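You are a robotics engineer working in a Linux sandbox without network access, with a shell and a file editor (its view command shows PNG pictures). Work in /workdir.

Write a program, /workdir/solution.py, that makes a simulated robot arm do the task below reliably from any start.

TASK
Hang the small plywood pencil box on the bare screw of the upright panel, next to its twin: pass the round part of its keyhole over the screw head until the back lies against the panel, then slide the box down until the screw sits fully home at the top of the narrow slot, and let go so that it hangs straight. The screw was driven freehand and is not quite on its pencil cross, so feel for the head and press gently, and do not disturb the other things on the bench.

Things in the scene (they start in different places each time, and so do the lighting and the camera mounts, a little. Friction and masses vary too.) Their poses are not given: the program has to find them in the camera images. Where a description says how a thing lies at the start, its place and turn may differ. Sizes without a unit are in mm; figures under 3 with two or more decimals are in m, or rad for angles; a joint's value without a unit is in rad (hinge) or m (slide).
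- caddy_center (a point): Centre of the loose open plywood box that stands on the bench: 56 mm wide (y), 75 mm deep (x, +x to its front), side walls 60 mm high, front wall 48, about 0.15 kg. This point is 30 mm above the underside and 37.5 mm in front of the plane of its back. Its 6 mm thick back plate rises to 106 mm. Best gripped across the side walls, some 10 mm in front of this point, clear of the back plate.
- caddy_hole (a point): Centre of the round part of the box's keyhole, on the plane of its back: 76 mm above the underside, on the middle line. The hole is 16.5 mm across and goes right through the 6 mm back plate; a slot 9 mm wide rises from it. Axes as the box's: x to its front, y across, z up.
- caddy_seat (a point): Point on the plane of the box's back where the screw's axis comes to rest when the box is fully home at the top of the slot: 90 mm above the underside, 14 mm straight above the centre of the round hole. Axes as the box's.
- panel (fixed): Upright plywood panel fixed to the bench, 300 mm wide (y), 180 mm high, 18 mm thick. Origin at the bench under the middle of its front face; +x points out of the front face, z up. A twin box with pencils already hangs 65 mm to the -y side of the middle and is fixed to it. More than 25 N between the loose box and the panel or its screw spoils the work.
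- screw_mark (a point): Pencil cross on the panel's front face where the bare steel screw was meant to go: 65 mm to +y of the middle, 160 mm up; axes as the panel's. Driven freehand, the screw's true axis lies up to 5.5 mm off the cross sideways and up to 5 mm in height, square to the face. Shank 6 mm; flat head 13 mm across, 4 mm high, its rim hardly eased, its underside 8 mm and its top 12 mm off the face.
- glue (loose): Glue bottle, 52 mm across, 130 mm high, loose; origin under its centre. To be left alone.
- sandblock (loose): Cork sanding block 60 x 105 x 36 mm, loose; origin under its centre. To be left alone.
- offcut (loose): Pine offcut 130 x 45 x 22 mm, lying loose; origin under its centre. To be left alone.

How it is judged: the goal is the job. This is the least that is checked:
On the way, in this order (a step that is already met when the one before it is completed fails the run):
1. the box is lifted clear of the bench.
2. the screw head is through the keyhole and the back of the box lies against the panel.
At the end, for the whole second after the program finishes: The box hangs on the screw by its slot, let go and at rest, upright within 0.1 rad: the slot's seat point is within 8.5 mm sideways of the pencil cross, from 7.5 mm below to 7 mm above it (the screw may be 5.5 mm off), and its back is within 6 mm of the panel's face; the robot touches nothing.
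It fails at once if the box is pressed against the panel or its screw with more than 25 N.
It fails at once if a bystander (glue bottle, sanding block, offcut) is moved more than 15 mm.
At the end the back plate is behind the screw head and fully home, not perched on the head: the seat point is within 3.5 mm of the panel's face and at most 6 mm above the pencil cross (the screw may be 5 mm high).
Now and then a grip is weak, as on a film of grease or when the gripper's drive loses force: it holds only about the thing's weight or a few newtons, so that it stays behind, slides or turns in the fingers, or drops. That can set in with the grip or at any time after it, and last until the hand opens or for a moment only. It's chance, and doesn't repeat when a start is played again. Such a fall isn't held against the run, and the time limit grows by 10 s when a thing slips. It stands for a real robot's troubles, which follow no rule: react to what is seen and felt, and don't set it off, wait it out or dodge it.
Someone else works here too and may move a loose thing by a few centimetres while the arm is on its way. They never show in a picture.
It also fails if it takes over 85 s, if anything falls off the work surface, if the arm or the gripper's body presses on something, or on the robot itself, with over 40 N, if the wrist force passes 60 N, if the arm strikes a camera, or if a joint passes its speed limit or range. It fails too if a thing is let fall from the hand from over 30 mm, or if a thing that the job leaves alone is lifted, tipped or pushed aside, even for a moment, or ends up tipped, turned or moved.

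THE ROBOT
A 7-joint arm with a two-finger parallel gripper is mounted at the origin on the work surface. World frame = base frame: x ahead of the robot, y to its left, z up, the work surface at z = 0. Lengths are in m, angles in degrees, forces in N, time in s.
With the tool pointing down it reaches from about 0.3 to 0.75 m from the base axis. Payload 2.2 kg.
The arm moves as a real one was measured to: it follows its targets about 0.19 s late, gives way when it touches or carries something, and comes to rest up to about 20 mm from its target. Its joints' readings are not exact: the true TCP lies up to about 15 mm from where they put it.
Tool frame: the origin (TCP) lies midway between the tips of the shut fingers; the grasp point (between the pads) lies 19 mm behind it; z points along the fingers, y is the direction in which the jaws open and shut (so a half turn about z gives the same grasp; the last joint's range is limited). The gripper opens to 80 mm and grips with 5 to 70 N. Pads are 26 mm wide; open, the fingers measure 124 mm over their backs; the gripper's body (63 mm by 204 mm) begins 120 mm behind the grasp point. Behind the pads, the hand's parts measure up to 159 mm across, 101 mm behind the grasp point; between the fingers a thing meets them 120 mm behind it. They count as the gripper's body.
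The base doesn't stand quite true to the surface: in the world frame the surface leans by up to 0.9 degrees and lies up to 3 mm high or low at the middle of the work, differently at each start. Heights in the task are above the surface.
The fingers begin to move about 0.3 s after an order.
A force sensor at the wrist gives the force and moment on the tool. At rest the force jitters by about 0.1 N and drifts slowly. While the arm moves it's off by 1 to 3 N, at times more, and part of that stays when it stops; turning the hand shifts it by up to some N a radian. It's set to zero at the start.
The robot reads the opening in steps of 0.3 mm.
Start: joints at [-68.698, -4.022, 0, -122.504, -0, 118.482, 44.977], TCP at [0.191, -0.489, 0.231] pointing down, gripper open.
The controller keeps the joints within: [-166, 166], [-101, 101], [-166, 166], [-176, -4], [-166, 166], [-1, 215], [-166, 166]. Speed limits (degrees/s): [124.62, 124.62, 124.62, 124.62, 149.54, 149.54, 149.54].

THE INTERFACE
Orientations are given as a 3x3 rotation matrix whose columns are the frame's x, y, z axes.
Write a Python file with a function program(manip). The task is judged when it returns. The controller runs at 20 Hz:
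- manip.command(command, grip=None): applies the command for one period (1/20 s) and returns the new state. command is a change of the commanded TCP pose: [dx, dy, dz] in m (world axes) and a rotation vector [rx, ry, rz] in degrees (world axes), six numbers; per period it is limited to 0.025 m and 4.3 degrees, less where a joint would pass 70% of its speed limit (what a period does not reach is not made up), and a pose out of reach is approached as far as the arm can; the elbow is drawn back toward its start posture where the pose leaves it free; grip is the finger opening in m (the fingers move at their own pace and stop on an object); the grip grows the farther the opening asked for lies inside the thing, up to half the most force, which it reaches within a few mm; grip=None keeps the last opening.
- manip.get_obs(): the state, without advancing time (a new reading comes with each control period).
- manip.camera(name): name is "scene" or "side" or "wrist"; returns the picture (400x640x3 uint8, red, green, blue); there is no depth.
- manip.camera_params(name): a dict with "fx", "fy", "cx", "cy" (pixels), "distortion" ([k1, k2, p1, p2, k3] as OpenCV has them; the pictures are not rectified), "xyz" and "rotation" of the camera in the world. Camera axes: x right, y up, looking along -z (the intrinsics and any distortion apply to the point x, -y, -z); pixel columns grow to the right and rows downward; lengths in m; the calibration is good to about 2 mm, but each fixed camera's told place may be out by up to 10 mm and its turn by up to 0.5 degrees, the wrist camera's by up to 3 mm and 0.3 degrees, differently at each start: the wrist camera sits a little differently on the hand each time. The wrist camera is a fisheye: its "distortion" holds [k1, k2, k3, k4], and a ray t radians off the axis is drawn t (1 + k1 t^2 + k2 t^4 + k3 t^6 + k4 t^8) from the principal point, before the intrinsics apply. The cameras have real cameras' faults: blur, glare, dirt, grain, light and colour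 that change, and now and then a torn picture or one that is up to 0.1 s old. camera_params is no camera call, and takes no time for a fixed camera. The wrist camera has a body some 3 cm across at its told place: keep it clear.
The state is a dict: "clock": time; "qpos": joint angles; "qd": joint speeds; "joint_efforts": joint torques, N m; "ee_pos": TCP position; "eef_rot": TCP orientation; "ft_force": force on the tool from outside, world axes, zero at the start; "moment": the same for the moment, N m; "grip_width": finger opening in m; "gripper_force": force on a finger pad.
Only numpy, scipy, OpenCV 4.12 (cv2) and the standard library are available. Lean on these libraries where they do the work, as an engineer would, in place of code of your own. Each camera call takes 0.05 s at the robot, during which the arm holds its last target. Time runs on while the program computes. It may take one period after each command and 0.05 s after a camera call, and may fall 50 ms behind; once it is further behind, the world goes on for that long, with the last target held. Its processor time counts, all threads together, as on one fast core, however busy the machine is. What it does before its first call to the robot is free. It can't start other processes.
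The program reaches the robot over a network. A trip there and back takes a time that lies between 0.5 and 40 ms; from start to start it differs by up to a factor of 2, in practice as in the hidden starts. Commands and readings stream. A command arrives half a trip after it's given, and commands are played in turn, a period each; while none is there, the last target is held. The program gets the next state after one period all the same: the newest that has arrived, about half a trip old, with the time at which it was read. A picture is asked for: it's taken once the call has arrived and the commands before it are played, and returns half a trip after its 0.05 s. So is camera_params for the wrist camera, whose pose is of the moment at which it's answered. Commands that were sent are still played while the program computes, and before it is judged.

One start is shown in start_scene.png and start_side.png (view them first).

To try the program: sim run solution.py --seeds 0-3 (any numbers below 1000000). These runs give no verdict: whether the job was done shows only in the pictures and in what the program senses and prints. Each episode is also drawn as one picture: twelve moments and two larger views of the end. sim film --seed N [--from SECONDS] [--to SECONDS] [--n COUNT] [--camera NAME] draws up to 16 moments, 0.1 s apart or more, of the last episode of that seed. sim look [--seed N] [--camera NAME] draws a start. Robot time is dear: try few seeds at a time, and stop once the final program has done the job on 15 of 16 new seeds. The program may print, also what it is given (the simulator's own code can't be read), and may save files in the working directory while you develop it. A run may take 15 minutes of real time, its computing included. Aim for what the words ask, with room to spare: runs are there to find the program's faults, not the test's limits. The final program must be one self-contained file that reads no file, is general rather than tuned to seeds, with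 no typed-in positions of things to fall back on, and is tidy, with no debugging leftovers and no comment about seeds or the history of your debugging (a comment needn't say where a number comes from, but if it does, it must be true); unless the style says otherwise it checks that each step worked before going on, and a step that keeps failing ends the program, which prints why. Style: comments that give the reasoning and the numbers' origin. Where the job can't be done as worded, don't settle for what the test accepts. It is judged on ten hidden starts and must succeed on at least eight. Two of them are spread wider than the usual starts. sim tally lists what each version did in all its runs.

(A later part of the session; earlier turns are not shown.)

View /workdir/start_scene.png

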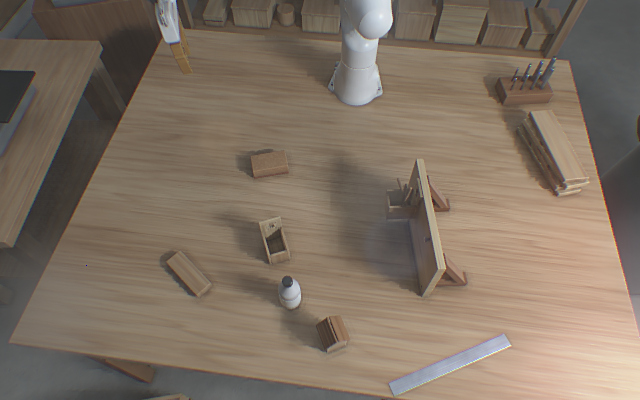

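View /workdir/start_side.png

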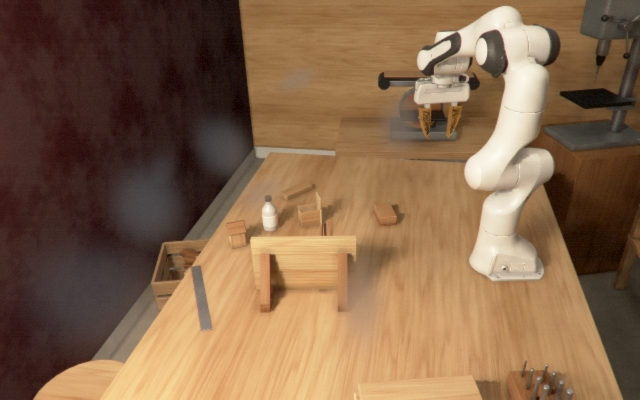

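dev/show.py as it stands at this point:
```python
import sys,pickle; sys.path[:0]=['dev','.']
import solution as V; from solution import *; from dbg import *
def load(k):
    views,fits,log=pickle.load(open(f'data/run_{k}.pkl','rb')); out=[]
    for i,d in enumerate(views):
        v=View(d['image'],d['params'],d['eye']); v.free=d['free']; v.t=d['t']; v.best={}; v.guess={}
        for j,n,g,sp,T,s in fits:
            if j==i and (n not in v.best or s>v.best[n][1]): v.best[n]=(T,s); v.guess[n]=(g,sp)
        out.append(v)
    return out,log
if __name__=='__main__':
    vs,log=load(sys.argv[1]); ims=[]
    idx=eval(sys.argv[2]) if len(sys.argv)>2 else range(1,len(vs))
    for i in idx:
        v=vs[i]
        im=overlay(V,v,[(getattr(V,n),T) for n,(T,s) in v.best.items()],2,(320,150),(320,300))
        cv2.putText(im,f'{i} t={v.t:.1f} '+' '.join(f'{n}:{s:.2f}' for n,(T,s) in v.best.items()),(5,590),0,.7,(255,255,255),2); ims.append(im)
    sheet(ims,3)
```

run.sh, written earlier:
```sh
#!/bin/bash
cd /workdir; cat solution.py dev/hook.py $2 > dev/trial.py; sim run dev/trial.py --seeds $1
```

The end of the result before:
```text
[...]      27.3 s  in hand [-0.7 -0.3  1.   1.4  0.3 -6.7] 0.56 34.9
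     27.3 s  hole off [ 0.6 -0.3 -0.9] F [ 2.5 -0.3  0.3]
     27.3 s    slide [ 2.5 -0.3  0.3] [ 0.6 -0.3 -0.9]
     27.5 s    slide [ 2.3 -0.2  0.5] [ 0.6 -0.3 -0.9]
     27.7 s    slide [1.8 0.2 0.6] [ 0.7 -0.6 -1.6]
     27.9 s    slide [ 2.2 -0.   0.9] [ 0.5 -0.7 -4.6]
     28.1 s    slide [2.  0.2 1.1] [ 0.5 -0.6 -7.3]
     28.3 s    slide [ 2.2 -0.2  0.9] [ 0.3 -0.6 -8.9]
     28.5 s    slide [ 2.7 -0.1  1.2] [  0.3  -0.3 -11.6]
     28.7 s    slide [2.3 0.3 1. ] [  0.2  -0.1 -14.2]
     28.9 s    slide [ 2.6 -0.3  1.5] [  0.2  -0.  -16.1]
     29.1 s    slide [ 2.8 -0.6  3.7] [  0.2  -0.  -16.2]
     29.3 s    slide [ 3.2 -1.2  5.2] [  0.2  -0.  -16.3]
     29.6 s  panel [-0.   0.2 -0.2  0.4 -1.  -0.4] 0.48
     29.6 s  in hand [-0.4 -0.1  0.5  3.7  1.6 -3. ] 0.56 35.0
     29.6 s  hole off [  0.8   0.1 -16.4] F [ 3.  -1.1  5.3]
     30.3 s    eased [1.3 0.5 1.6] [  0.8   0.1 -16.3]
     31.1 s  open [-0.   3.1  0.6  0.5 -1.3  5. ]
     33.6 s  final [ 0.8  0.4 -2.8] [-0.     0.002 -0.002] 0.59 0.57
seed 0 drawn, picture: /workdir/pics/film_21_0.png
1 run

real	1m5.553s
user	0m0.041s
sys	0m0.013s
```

```bash
cd /workdir; python3 dev/show.py 2182490 "[1,3,4,6,7,8,9,11,13]"
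```

View /workdir/m.png

View /workdir/pics/film_21_0.png

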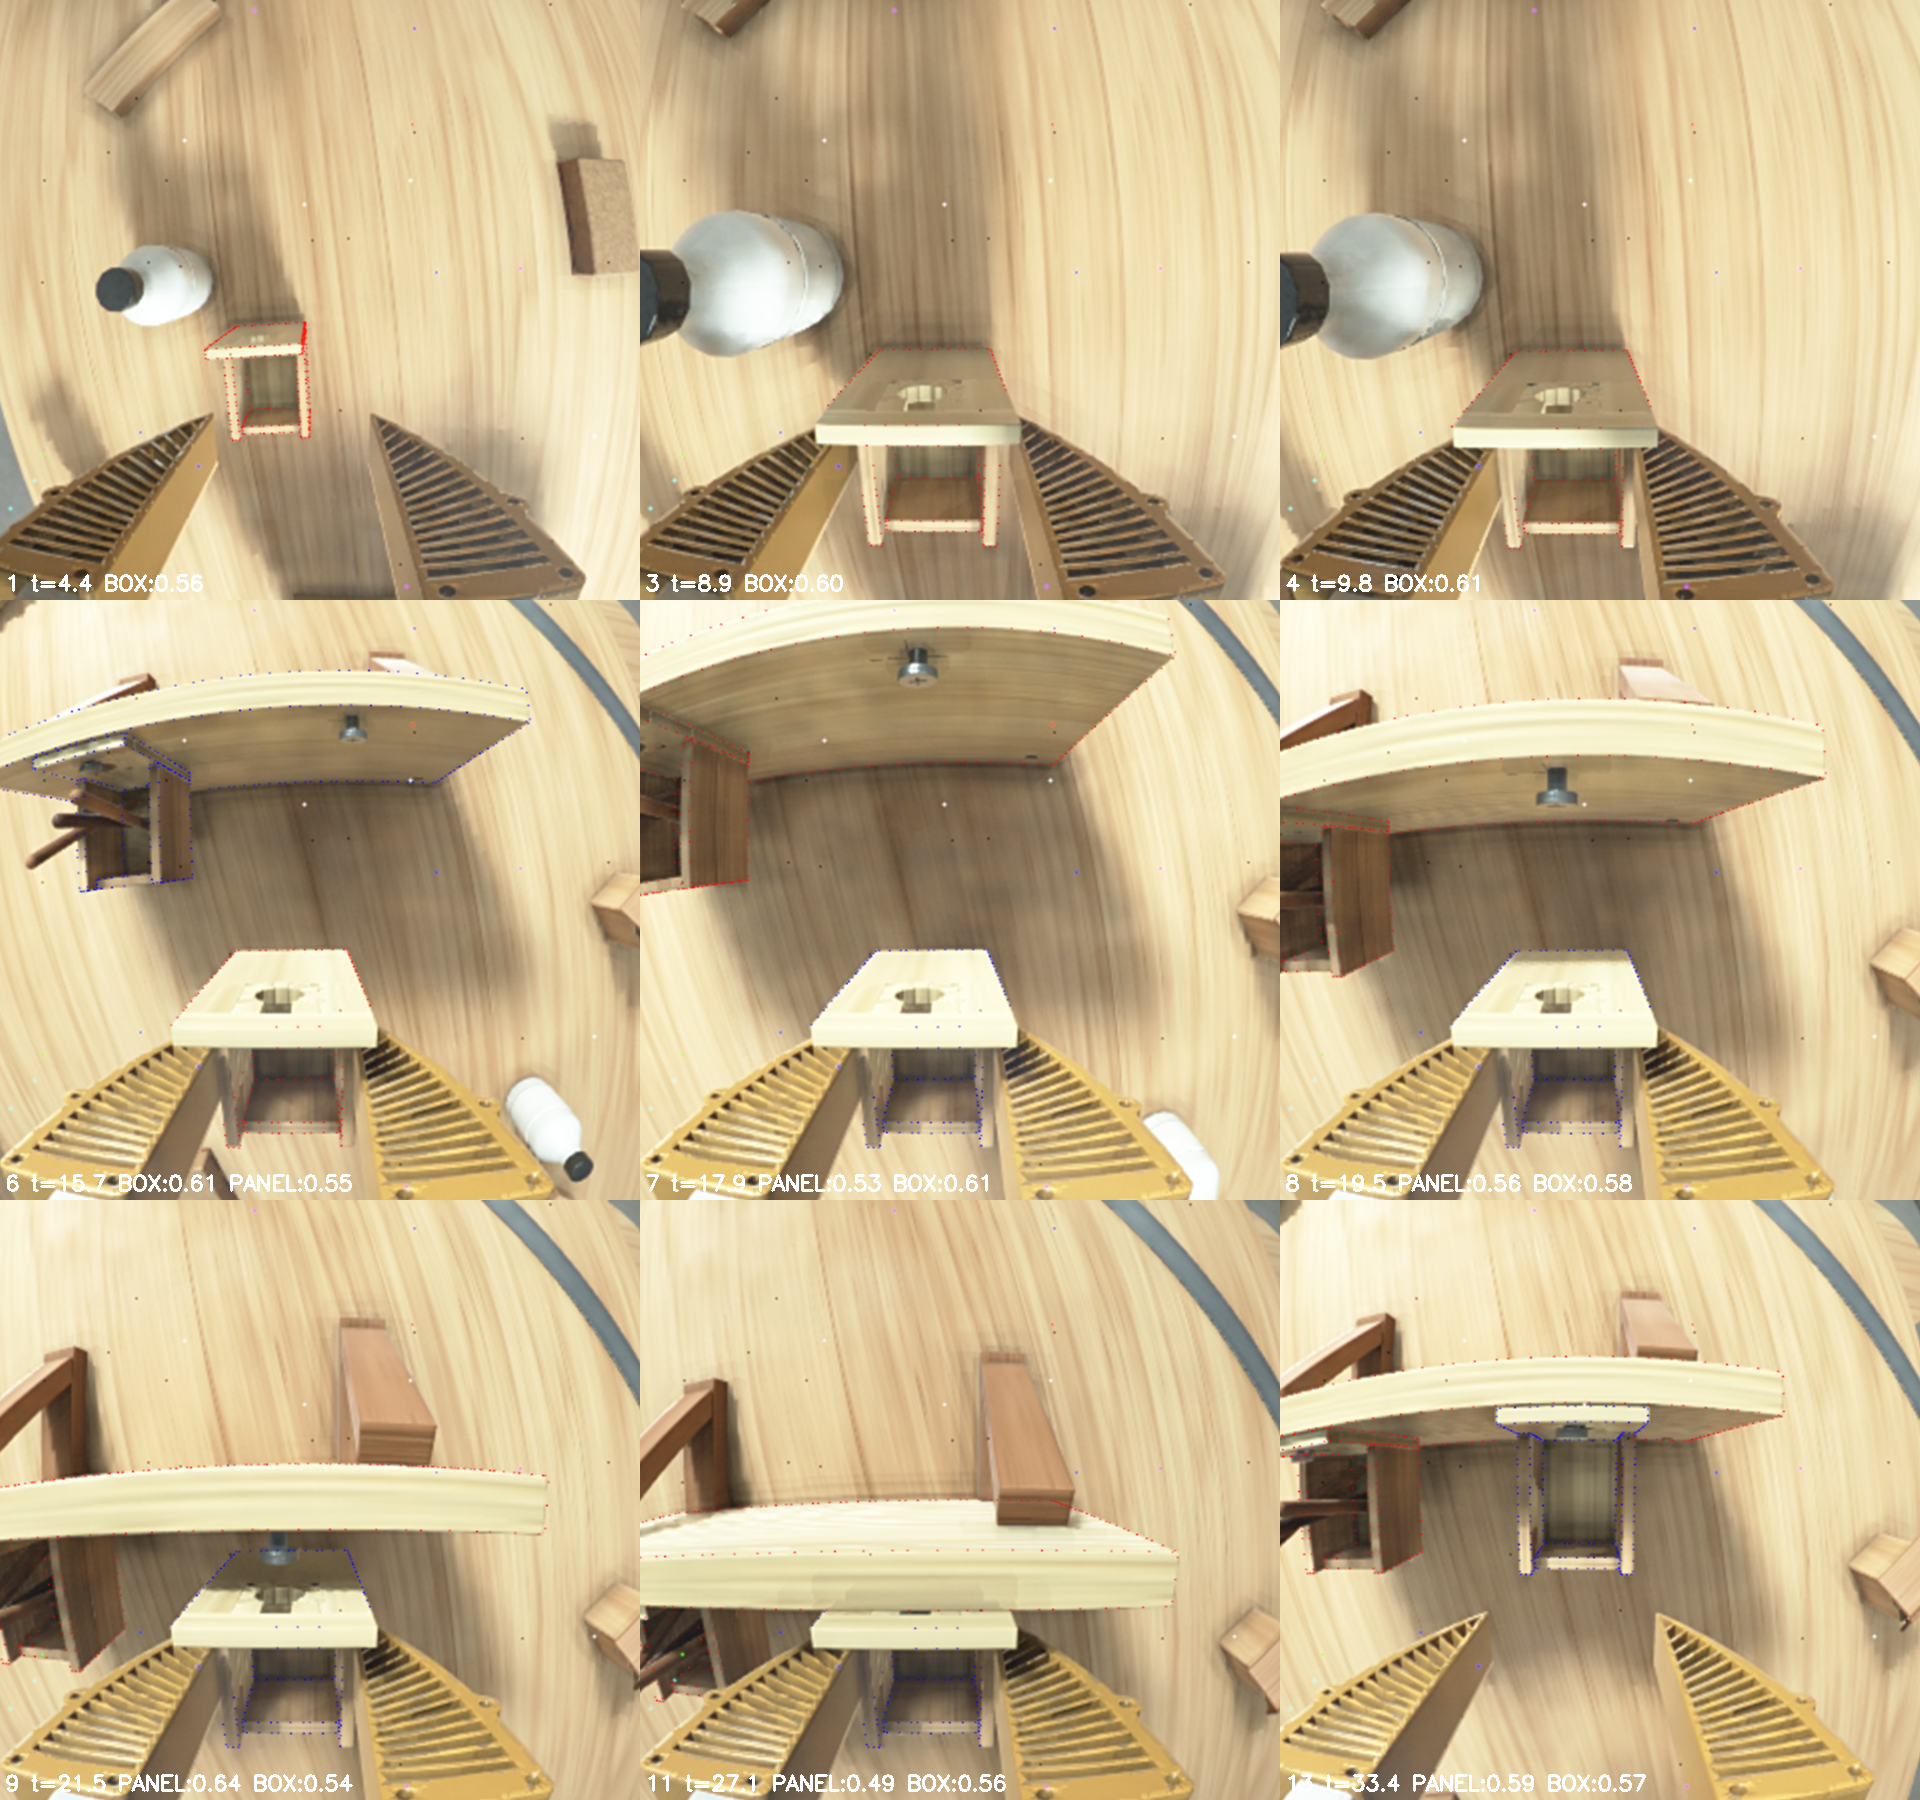

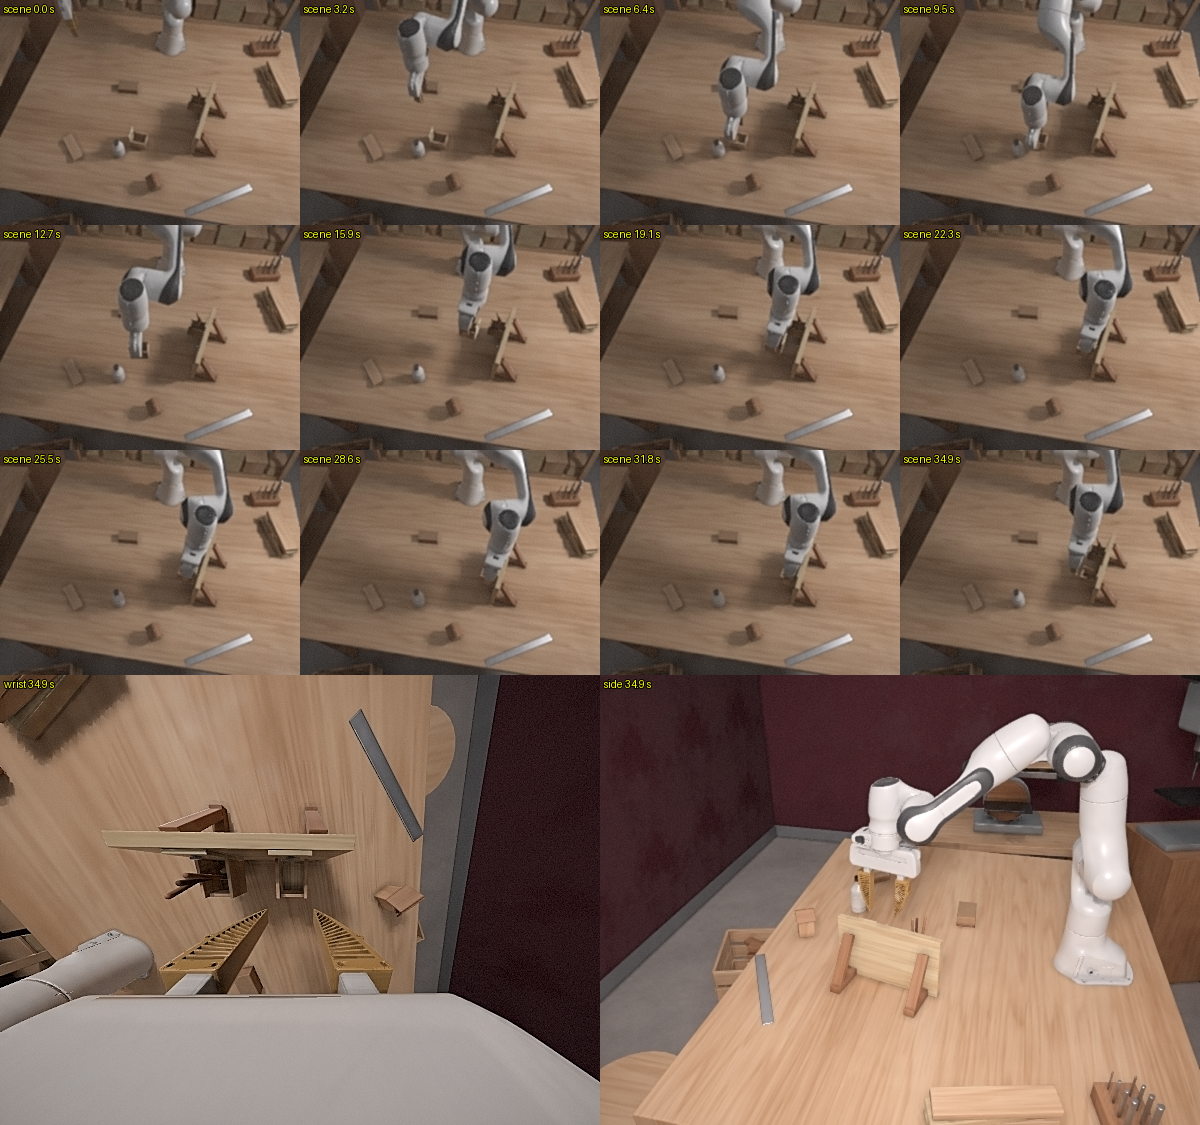

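```bash
cd /workdir; time dev/run.sh 1-4 | grep -v "  slide" | cut -c1-200
```

```text
seed 1: ran (33.82 s, 1.62 s of it while the program computed)
  peaks (forces smoothed over 0.04 s; joint_speed as a share of its limit): {'wrist_N': 4.43, 'joint_speed': 0.32}
  printed:
    key 2136143
      0.0 s  panel [ 0.599  0.219 -0.005] -71 0.56 box [ 0.57  -0.287  0.03 ] 159 0.46
      3.7 s  box [(array([ 0.575, -0.298,  0.037]), 162, 0.58), (array([ 0.586, -0.302,  0.035]), 162, 0.38), (array([ 0.576, -0.296,  0.02 ]), 72, 0.38)]
      5.5 s  track [ -0.7   1.6  -0.4 -18.4  -6.1  -3.5] 0.56
      8.2 s  track [ -0.8   1.6   0.3 -19.7  -3.3  -3.1] 0.58
      8.9 s  grip 0.0543 35.0 skew 0.2
      9.1 s  in hand [ -0.1  -0.9   0.2 -17.9   7.    3. ] 0.53 35.0
     10.2 s  in hand [ 0.3 -0.1 -0.3  0.9  4.  -5.5] 0.52 35.0
     14.9 s  in hand [-0.4  0.1  0.2  2.3 -1.2 -0.4] 0.61 35.0
     14.9 s  panel [  7.3 -10.3  -6.1 -26.6 -18.    8.8] 0.57
     17.0 s  panel [-2.5  4.   2.  11.   1.3  5. ] 0.59
     17.0 s  in hand [-0.   0.   0.   0.5 -0.3  0. ] 0.62 35.0
     17.0 s  screw [ 0.  -2.1 -1.4] 0.52 own [ 0.  -2.1 -1.4] 0.52
     17.0 s  hole off [117.4   4.    2. ] F [-0.9 -0.1 -1.4]
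     19.0 s  panel [ 1.2 -0.9  0.5 -0.1 -0.5 -4.3] 0.55
     19.0 s  in hand [-0.  -0.   0.1  0.2 -0.1 -0.4] 0.63 35.0
     19.0 s  screw [ 0.  -2.5 -1.8] 1.28 own [ 0.  -2.5 -2.1] 0.78
     19.0 s  hole off [69.8 -0.9  0.5] F [-0.8 -0.1 -1.5]
     21.0 s  panel [-0.7  0.8 -0.2 -4.8  2.5 -1.1] 0.55
     21.0 s  in hand [ 0.1 -0.  -0.3  0.5  0.8 -0.6] 0.58 35.0
     21.0 s  screw [ 0.  -2.1 -1.1] 2.13 own [ 0.  -2.1 -0.4] 0.87
     21.0 s  hole off [25.7 -0.9 -0.1] F [-0.7 -0.2 -1.2]
     23.0 s  panel [ 0.5  1.6  1.5  5.5  3.7 -0.1] 0.60
     23.0 s  in hand [ 0.  -0.1  0.   2.   0.3  0. ] 0.57 35.0
     23.0 s  hole off [17.7 -1.3 -1.2] F [-0.7 -0.  -1.3]
     24.0 s    press [ 0.   0.1 -0. ] [15.8  0.1  0.2] 0.0
     24.2 s    press [-0.  -0.1  0. ] [15.2  0.1  0.2] 0.0
     24.4 s    press [0.5 0.  0.2] [12.3  0.2  0.2] 0.0
     24.6 s    press [ 0.1  0.2 -0.2] [ 9.6  0.1 -0.1] 0.0
     24.8 s    press [-0.   0.1 -0.1] [ 7.5  0.  -0.3] 0.0
     25.0 s    press [ 0.2 -0.2  0.2] [ 5.3  0.1 -0.3] 0.0
     25.2 s    press [0.3 0.1 0.5] [ 2.9  0.3 -0.3] 0.0
     25.4 s    press [0.  0.  0.2] [ 0.3  0.2 -0.5] 0.0
     25.6 s    press [ 1.1 -0.1  0. ] [-0.2  0.2 -0.6] 0.0
     25.8 s    press [ 2.   0.1 -0.2] [-0.4  0.1 -0.7] 0.0
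     26.0 s    press [ 2.4  0.4 -0.4] [-0.5  0.1 -0.7] 0.0
     26.2 s  panel [ 0.7  0.4 -0.1  0.8 -1.7 -2.5] 0.60
     26.2 s  in hand [ 0.3 -0.1 -0.4  4.9  7.  -3.3] 0.54 34.9
     26.2 s  hole off [-0.4 -0.4 -0. ] F [ 2.5  0.4 -0.4]
     28.5 s  panel [ 0.3  0.3 -0.1 -0.2 -0.8 -0.3] 0.58
     28.5 s  in hand [  0.1  -0.5  -0.4   2.    5.7 -10.7] 0.54 35.0
     28.5 s  hole off [ -0.8  -1.6 -13.1] F [ 2.5 -1.2  5. ]
     29.2 s    eased [ 1.2 -0.   1.8] [ -0.6  -1.6 -13. ]
     30.0 s  open [-0.8  2.1  0.  -0.3  0.6  1.4]
     32.5 s  final [0.6 1.3 0.7] [ 0.005  0.006 -0.002] 0.56 0.58
seed 2: ran (32.37 s, 1.52 s of it while the program computed)
  peaks (forces smoothed over 0.04 s; joint_speed as a share of its limit): {'wrist_N': 4.58, 'joint_speed': 0.24}; upsets: ['caddy was moved 19 mm at 2.8 s']
  printed:
    key 2185317
      0.0 s  panel [0.503 0.242 0.001] -100 0.58 box [ 0.492 -0.225  0.03 ] -154 0.58
      4.0 s  box [(array([ 0.516, -0.257,  0.034]), -155, 0.55), (array([ 0.502, -0.263,  0.035]), 25, 0.42), (array([ 0.517, -0.256,  0.039]), 26, 0.4)]
      6.0 s  track [ -0.5   1.3  -0.3  -9.5 -15.2   4.7] 0.55
      8.5 s  track [ -0.4   2.1   0.2 -13.9 -21.   -0.7] 0.59
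      9.2 s  grip 0.0543 35.0 skew 0.0
      9.4 s  in hand [  0.4   2.2   1.3 -19.1  15.7   4.2] 0.59 35.0
     10.5 s  in hand [ 0.  -0.   0.1 -1.3  1.3 -1.3] 0.59 35.0
     13.7 s  in hand [ 0.2  0.6 -0.3 -3.   0.1 -2. ] 0.50 35.0
     13.7 s  panel [ 16.5 -17.7   2.    1.8 -23.5   6.3] 0.55
     16.0 s  panel [-1.7  3.2  0.  -0.  -5.7  6.2] 0.56
     16.0 s  in hand [ 0.  -0.2  0.2  6.3 -1.1  1.2] 0.51 35.0
     16.0 s  screw [ 0.  -0.   1.7] 0.63 own [ 0.  -0.   1.7] 0.63
     16.0 s  hole off [120.2   3.   -1.8] F [-0.4 -0.3 -1.8]
     18.0 s  panel [-0.2  1.9  0.3  1.1  0.6 -3.8] 0.58
     18.0 s  in hand [ 0.   0.2 -0.2 -6.8  0.2 -2.3] 0.50 35.0
     18.0 s  screw [0.  0.3 1.7] 1.46 own [0.  0.3 1. ] 0.83
     18.0 s  hole off [73.   1.  -0.5] F [-0.2 -0.2 -1.9]
     20.0 s  panel [ 0.3  0.7  0.1 -0.9 -0.6 -4.8] 0.62
     20.0 s  in hand [-0.2 -0.1  0.3  2.7 -1.  -1.5] 0.38 35.0
     20.0 s  screw [0.  0.3 1.7] 1.99 own [0.  0.7 2.4] 0.54
     20.0 s  hole off [25.5  1.  -0.5] F [-0.1 -0.4 -1.8]
     21.6 s  panel [ 0.5  0.2  0.2  3.3 -1.1 -0.1] 0.53
     21.6 s  in hand [-0.1  0.1  0.2 -5.4  1.   0.1] 0.43 35.0
     21.6 s  hole off [18.   0.1 -0.4] F [-0.3 -0.4 -1.9]
     22.6 s    press [ 0.1 -0.1 -0.2] [16.2 -0.   0. ] 0.0
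     22.8 s    press [ 0.2 -0.   0.1] [16.  -0.1  0. ] 0.0
     23.0 s    press [ 0.1 -0.2 -0.2] [12.9 -0.8  0.2] 0.0
     23.2 s    press [ 0.1 -0.1  0.3] [10.1 -0.4 -0. ] 0.0
     23.4 s    press [-0.1 -0.1  0.1] [ 7.9  0.  -0.3] 0.0
     23.6 s    press [ 0.2 -0.1  0.2] [ 5.4  0.1 -0.2] 0.0
     23.8 s    press [-0.1  0.2  0.3] [ 3.   0.1 -0.1] 0.0
     24.0 s    press [ 0.1 -0.2  0.2] [ 0.6  0.1 -0. ] 0.0
     24.2 s    press [0.7 0.1 0.1] [-0.6  0.  -0.2] 0.0
     24.4 s    press [ 1.8 -0.4  0.6] [-0.8  0.  -0.3] 0.0
     24.6 s    press [ 2.3 -0.2  0.3] [-0.9  0.  -0.4] 0.0
     24.8 s  panel [-0.3  0.8 -0.3  0.4  0.3  0.5] 0.47
     24.8 s  in hand [ 0.1 -0.3  0.1  0.7  4.8 -7.3] 0.49 35.0
     24.8 s  hole off [-0.1 -0.1  0.1] F [ 2.4 -0.3  0.2]
     27.1 s  panel [-0.3  0.3 -0.3  1.1 -1.   0.1] 0.47
     27.1 s  in hand [ -0.1   0.1   0.4  -1.3 -24.1   3.1] 0.51 35.0
     27.1 s  hole off [ -1.2   0.4 -15.2] F [ 2.7 -0.5  4. ]
     27.8 s    eased [1.4 0.1 1.7] [ -1.2   0.5 -15.1]
     28.6 s  open [-0.3  2.7  0.5  0.8 -0.8  3.8]
     31.0 s  final [ 1.7  0.6 -1. ] [ 0.029  0.01  -0.006] 0.59 0.52
seed 3: ran (32.86 s, 0.86 s of it while the program computed)
  peaks (forces smoothed over 0.04 s; joint_speed as a share of its limit): {'wrist_N': 4.33, 'joint_speed': 0.35}; upsets: ['caddy was moved 25 mm at 1.9 s']
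  printed:
    key 2171008
      0.0 s  panel [0.509 0.196 0.   ] -83 0.54 box [ 0.418 -0.218  0.03 ] -111 0.50
      3.9 s  box [(array([ 0.406, -0.209,  0.028]), -110, 0.48), (array([ 0.406, -0.21 ,  0.031]), 69, 0.29), (array([ 0.401, -0.223,  0.029]), 69, 0.29)]
      5.6 s  track [  0.1   2.3   1.7  -9.4 -19.5   6.1] 0.47
      7.8 s  track [  0.5   3.2   1.6 -11.  -25.7  -3.1] 0.56
      8.5 s  grip 0.0546 34.8 skew 0.2
      8.7 s  in hand [  0.4   0.5   0.3 -28.   -3.2   3.4] 0.51 34.8
      9.8 s  in hand [ 0.1 -0.   0.1 -0.5  1.  -0.2] 0.52 34.8
     13.3 s  in hand [ 0.1  0.4 -0.2 -4.6 -0.6  4.9] 0.61 34.8
     13.3 s  panel [  6.8  -2.5   0.7 -11.  -21.4  18.7] 0.53
     15.6 s  panel [  1.2  -0.1   0.1   1.6 -11.8  -5.9] 0.57
     15.6 s  in hand [-0.   0.1  0.1 -3.3 -1.6  1.7] 0.61 34.8
     15.6 s  screw [ 0.  -5.3 -1.8] 0.79 own [ 0.  -5.3 -1.8] 0.79
     15.6 s  hole off [115.4   6.5   2.2] F [ 0.  -0.1 -1.6]
     17.5 s  panel [ 0.8  0.3  0.9 -0.3 -5.4 -4.4] 0.53
     17.5 s  in hand [-0.1  0.   0.1 -0.9 -1.  -0.2] 0.59 34.8
     17.5 s  screw [ 0.  -5.3 -1.8] 1.54 own [ 0.  -4.9 -1.8] 0.77
     17.5 s  hole off [71.7  0.3 -1. ] F [-0.  -0.1 -1.6]
     19.6 s  panel [-0.2  1.6  0.2  0.3 -1.1 -1.5] 0.55
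     19.6 s  in hand [-0.4  0.1  0.7 -3.4 -2.3 -3.8] 0.57 34.8
     19.6 s  screw [ 0.5 -4.9 -0.7] 2.00 own [ 0.  -4.2  2.1] 0.49
     19.6 s  hole off [25.8 -0.5 -2.1] F [ 0.3 -0.3 -1.5]
     21.8 s  panel [ 1.9  0.4  1.6  1.5 -4.  -3. ] 0.60
     21.8 s  in hand [ 0.5  0.  -0.5  3.4  5.8  0.2] 0.61 34.8
     21.8 s  hole off [17.2 -1.1 -1.5] F [ 0.1 -0.2 -1.5]
     23.3 s    press [-0.   0.1  0.1] [16.1  0.3  0.4] 0.0
     23.5 s    press [ 0.3  0.2 -0.2] [14.8  0.1  0.4] 0.0
     23.7 s    press [ 0.2 -0.1 -0.2] [11.6 -0.5  0.4] 0.0
     23.9 s    press [-0.1 -0.1 -0.1] [ 9.2 -0.6  0.3] 0.0
     24.1 s    press [ 0.1 -0.  -0. ] [ 6.9 -0.3  0.1] 0.0
     24.3 s    press [ 0.  -0.2 -0.1] [ 4.3 -0.  -0. ] 0.0
     24.5 s    press [ 0.1 -0.3  0.1] [ 1.7 -0.   0.2] 0.0
     24.7 s    press [ 1.  -0.3 -0. ] [-0.1  0.1  0.1] 0.0
     24.9 s    press [ 1.8 -0.5  0.3] [-0.1  0.3 -0.2] 0.0
     25.1 s    press [ 2.4 -0.7 -0. ] [-0.2  0.3 -0.2] 0.0
     25.4 s  panel [-0.7  0.5 -0.6  5.7  1.   1.5] 0.55
     25.4 s  in hand [-0.1 -0.1  0.   2.3  1.9 -0.3] 0.61 34.8
     25.4 s  hole off [-0.3  0.9  0.4] F [ 2.6 -0.6  0.1]
     27.8 s  panel [-0.5  0.4 -0.5  1.4 -0.1  1.4] 0.56
     27.8 s  in hand [ -0.1  -0.2   0.6   4.2 -18.4  -0.4] 0.59 34.9
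     27.8 s  hole off [ -1.6   1.  -17.1] F [ 2.5 -0.8  4.9]
     28.5 s    eased [1.1 0.4 1.6] [ -1.2   0.8 -16.7]
     29.3 s  open [-0.5  1.1 -0.5 -0.2  0.7  2.1]
     31.6 s  final [ 0.6  0.6 -1.5] [ 0.003 -0.002  0.007] 0.56 0.50
seed 4: ran (33.86 s, 1.43 s of it while the program computed)
  peaks (forces smoothed over 0.04 s; joint_speed as a share of its limit): {'wrist_N': 5.12, 'joint_speed': 0.38}
  printed:
    key 2218342
      0.0 s  panel [0.439 0.178 0.005] -100 0.63 box [ 0.543 -0.158  0.031] -72 0.55
      5.1 s  box [(array([ 0.563, -0.167,  0.036]), -72, 0.48), (array([ 0.571, -0.195,  0.029]), -61, 0.29), (array([ 0.567, -0.178,  0.033]), 106, 0.28)]
      6.9 s  track [ -0.    3.8   0.8 -20.9 -24.1   9. ] 0.55
      9.7 s  track [ -0.7   2.6   1.  -19.6 -21.9   5.9] 0.59
     10.4 s  grip 0.0543 35.0 skew -0.3
     10.5 s  in hand [  1.4  -0.3   1.   -5.4 -20.4  -0.5] 0.57 35.0
     11.7 s  in hand [ 0.1 -0.  -0.2 -0.4 -0.6  2.3] 0.58 35.0
     14.9 s  in hand [-0.  -0.2  0.4  1.6 -1.4 -1. ] 0.53 35.0
     14.9 s  panel [ 23.   -5.8  -2.2 -11.8 -12.3  12.9] 0.56
     16.9 s  panel [-1.7  1.4 -1.  -2.7 -1.3  3. ] 0.58
     16.9 s  in hand [ 0.3  0.3 -1.   6.9 -7.3 -7.5] 0.56 35.0
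     16.9 s  screw [ 0.   0.7 -1.8] 0.62 own [ 0.   0.7 -1.8] 0.62
     16.9 s  hole off [115.4   2.2   5. ] F [-0.2  0.7 -1.9]
     18.4 s  panel [ 0.8  1.6  0.5  0.1 -0.4 -1.6] 0.56
     18.4 s  in hand [ 0.   0.  -0.3  2.  -0.8 -1.1] 0.59 35.0
     18.4 s  screw [ 0.   0.7 -1.8] 1.51 own [ 0.   0.7 -2.1] 0.90
     18.4 s  hole off [72.4 -0.2  0. ] F [-0.1  0.6 -1.8]
     20.4 s  panel [ 0.5  0.   0.1  0.1  0.8 -4. ] 0.61
     20.4 s  in hand [-0.2 -0.1  0.7 -3.  -0.8  0.5] 0.56 35.0
     20.4 s  screw [ 0.   0.7 -1.8] 2.02 own [0.  1.  0.7] 0.54
     20.4 s  hole off [25.2 -0.4 -1.1] F [-0.4  0.5 -1.7]
     22.8 s  panel [-0.2  1.4 -0.  -0.8 -1.4  1.2] 0.60
     22.8 s  in hand [-0.1 -0.   0.2 -1.7 -0.2 -0.1] 0.53 35.0
     22.8 s  hole off [18.3  0.5 -0.4] F [-0.1  0.5 -2. ]
     24.3 s    press [ 0.2 -0.1 -0.1] [17.2  0.3  0. ] 0.0
     24.5 s    press [ 0.1  0.  -0.2] [15.6 -0.4  0.1] 0.0
     24.7 s    press [-0.1 -0.2 -0.2] [12.5 -0.5  0.1] 0.0
     24.9 s    press [ 0.3 -0.   0.1] [ 9.6 -0.2 -0.2] 0.0
     25.1 s    press [ 0.5  0.  -0.2] [ 7.2  0.1 -0.2] 0.0
     25.3 s    press [-0.2  0.1 -0. ] [ 4.7  0.2 -0.2] 0.0
     25.5 s    press [ 0.2 -0.2 -0.3] [ 2.4  0.  -0.1] 0.0
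     25.7 s    press [ 0.7  0.1 -0.3] [ 0.4  0.1 -0.2] 0.0
     25.9 s    press [ 1.9 -0.   0.2] [ 0.4  0.1 -0.3] 0.0
     26.1 s    press [ 2.5 -0.   0. ] [ 0.4  0.1 -0.3] 0.0
     26.4 s  panel [ 0.9 -0.4  0.1  6.4 -2.8 -2.4] 0.62
     26.4 s  in hand [-0.6 -0.5  1.   1.6  4.4 -7.6] 0.52 35.0
     26.4 s  hole off [-0.3 -1.3 -1.4] F [ 2.7 -0.1  0.3]
     28.6 s  panel [-0.6  0.3 -0.3 -0.7  0.8  0.8] 0.61
     28.6 s  in hand [-0.5  0.4  0.4 11.3  4.6  9. ] 0.52 35.0
     28.6 s  hole off [  0.6   0.1 -15.5] F [ 3.  -1.4  5.2]
     29.3 s    eased [ 1.4 -0.2  1.5] [  0.7   0.2 -15.4]
     30.1 s  open [-0.4  1.6  0.  -0.2  0.   3.5]
     32.5 s  final [ 2.  -1.  -1.5] [0.016 0.015 0.001] 0.59 0.58
seed 1 drawn, picture: /workdir/pics/film_25_1.png
seed 2 drawn, picture: /workdir/pics/film_25_2.png
seed 3 drawn, picture: /workdir/pics/film_25_3.png
seed 4 drawn, picture: /workdir/pics/film_25_4.png
4 run

real	1m41.144s
user	0m0.065s
sys	0m0.025s
```

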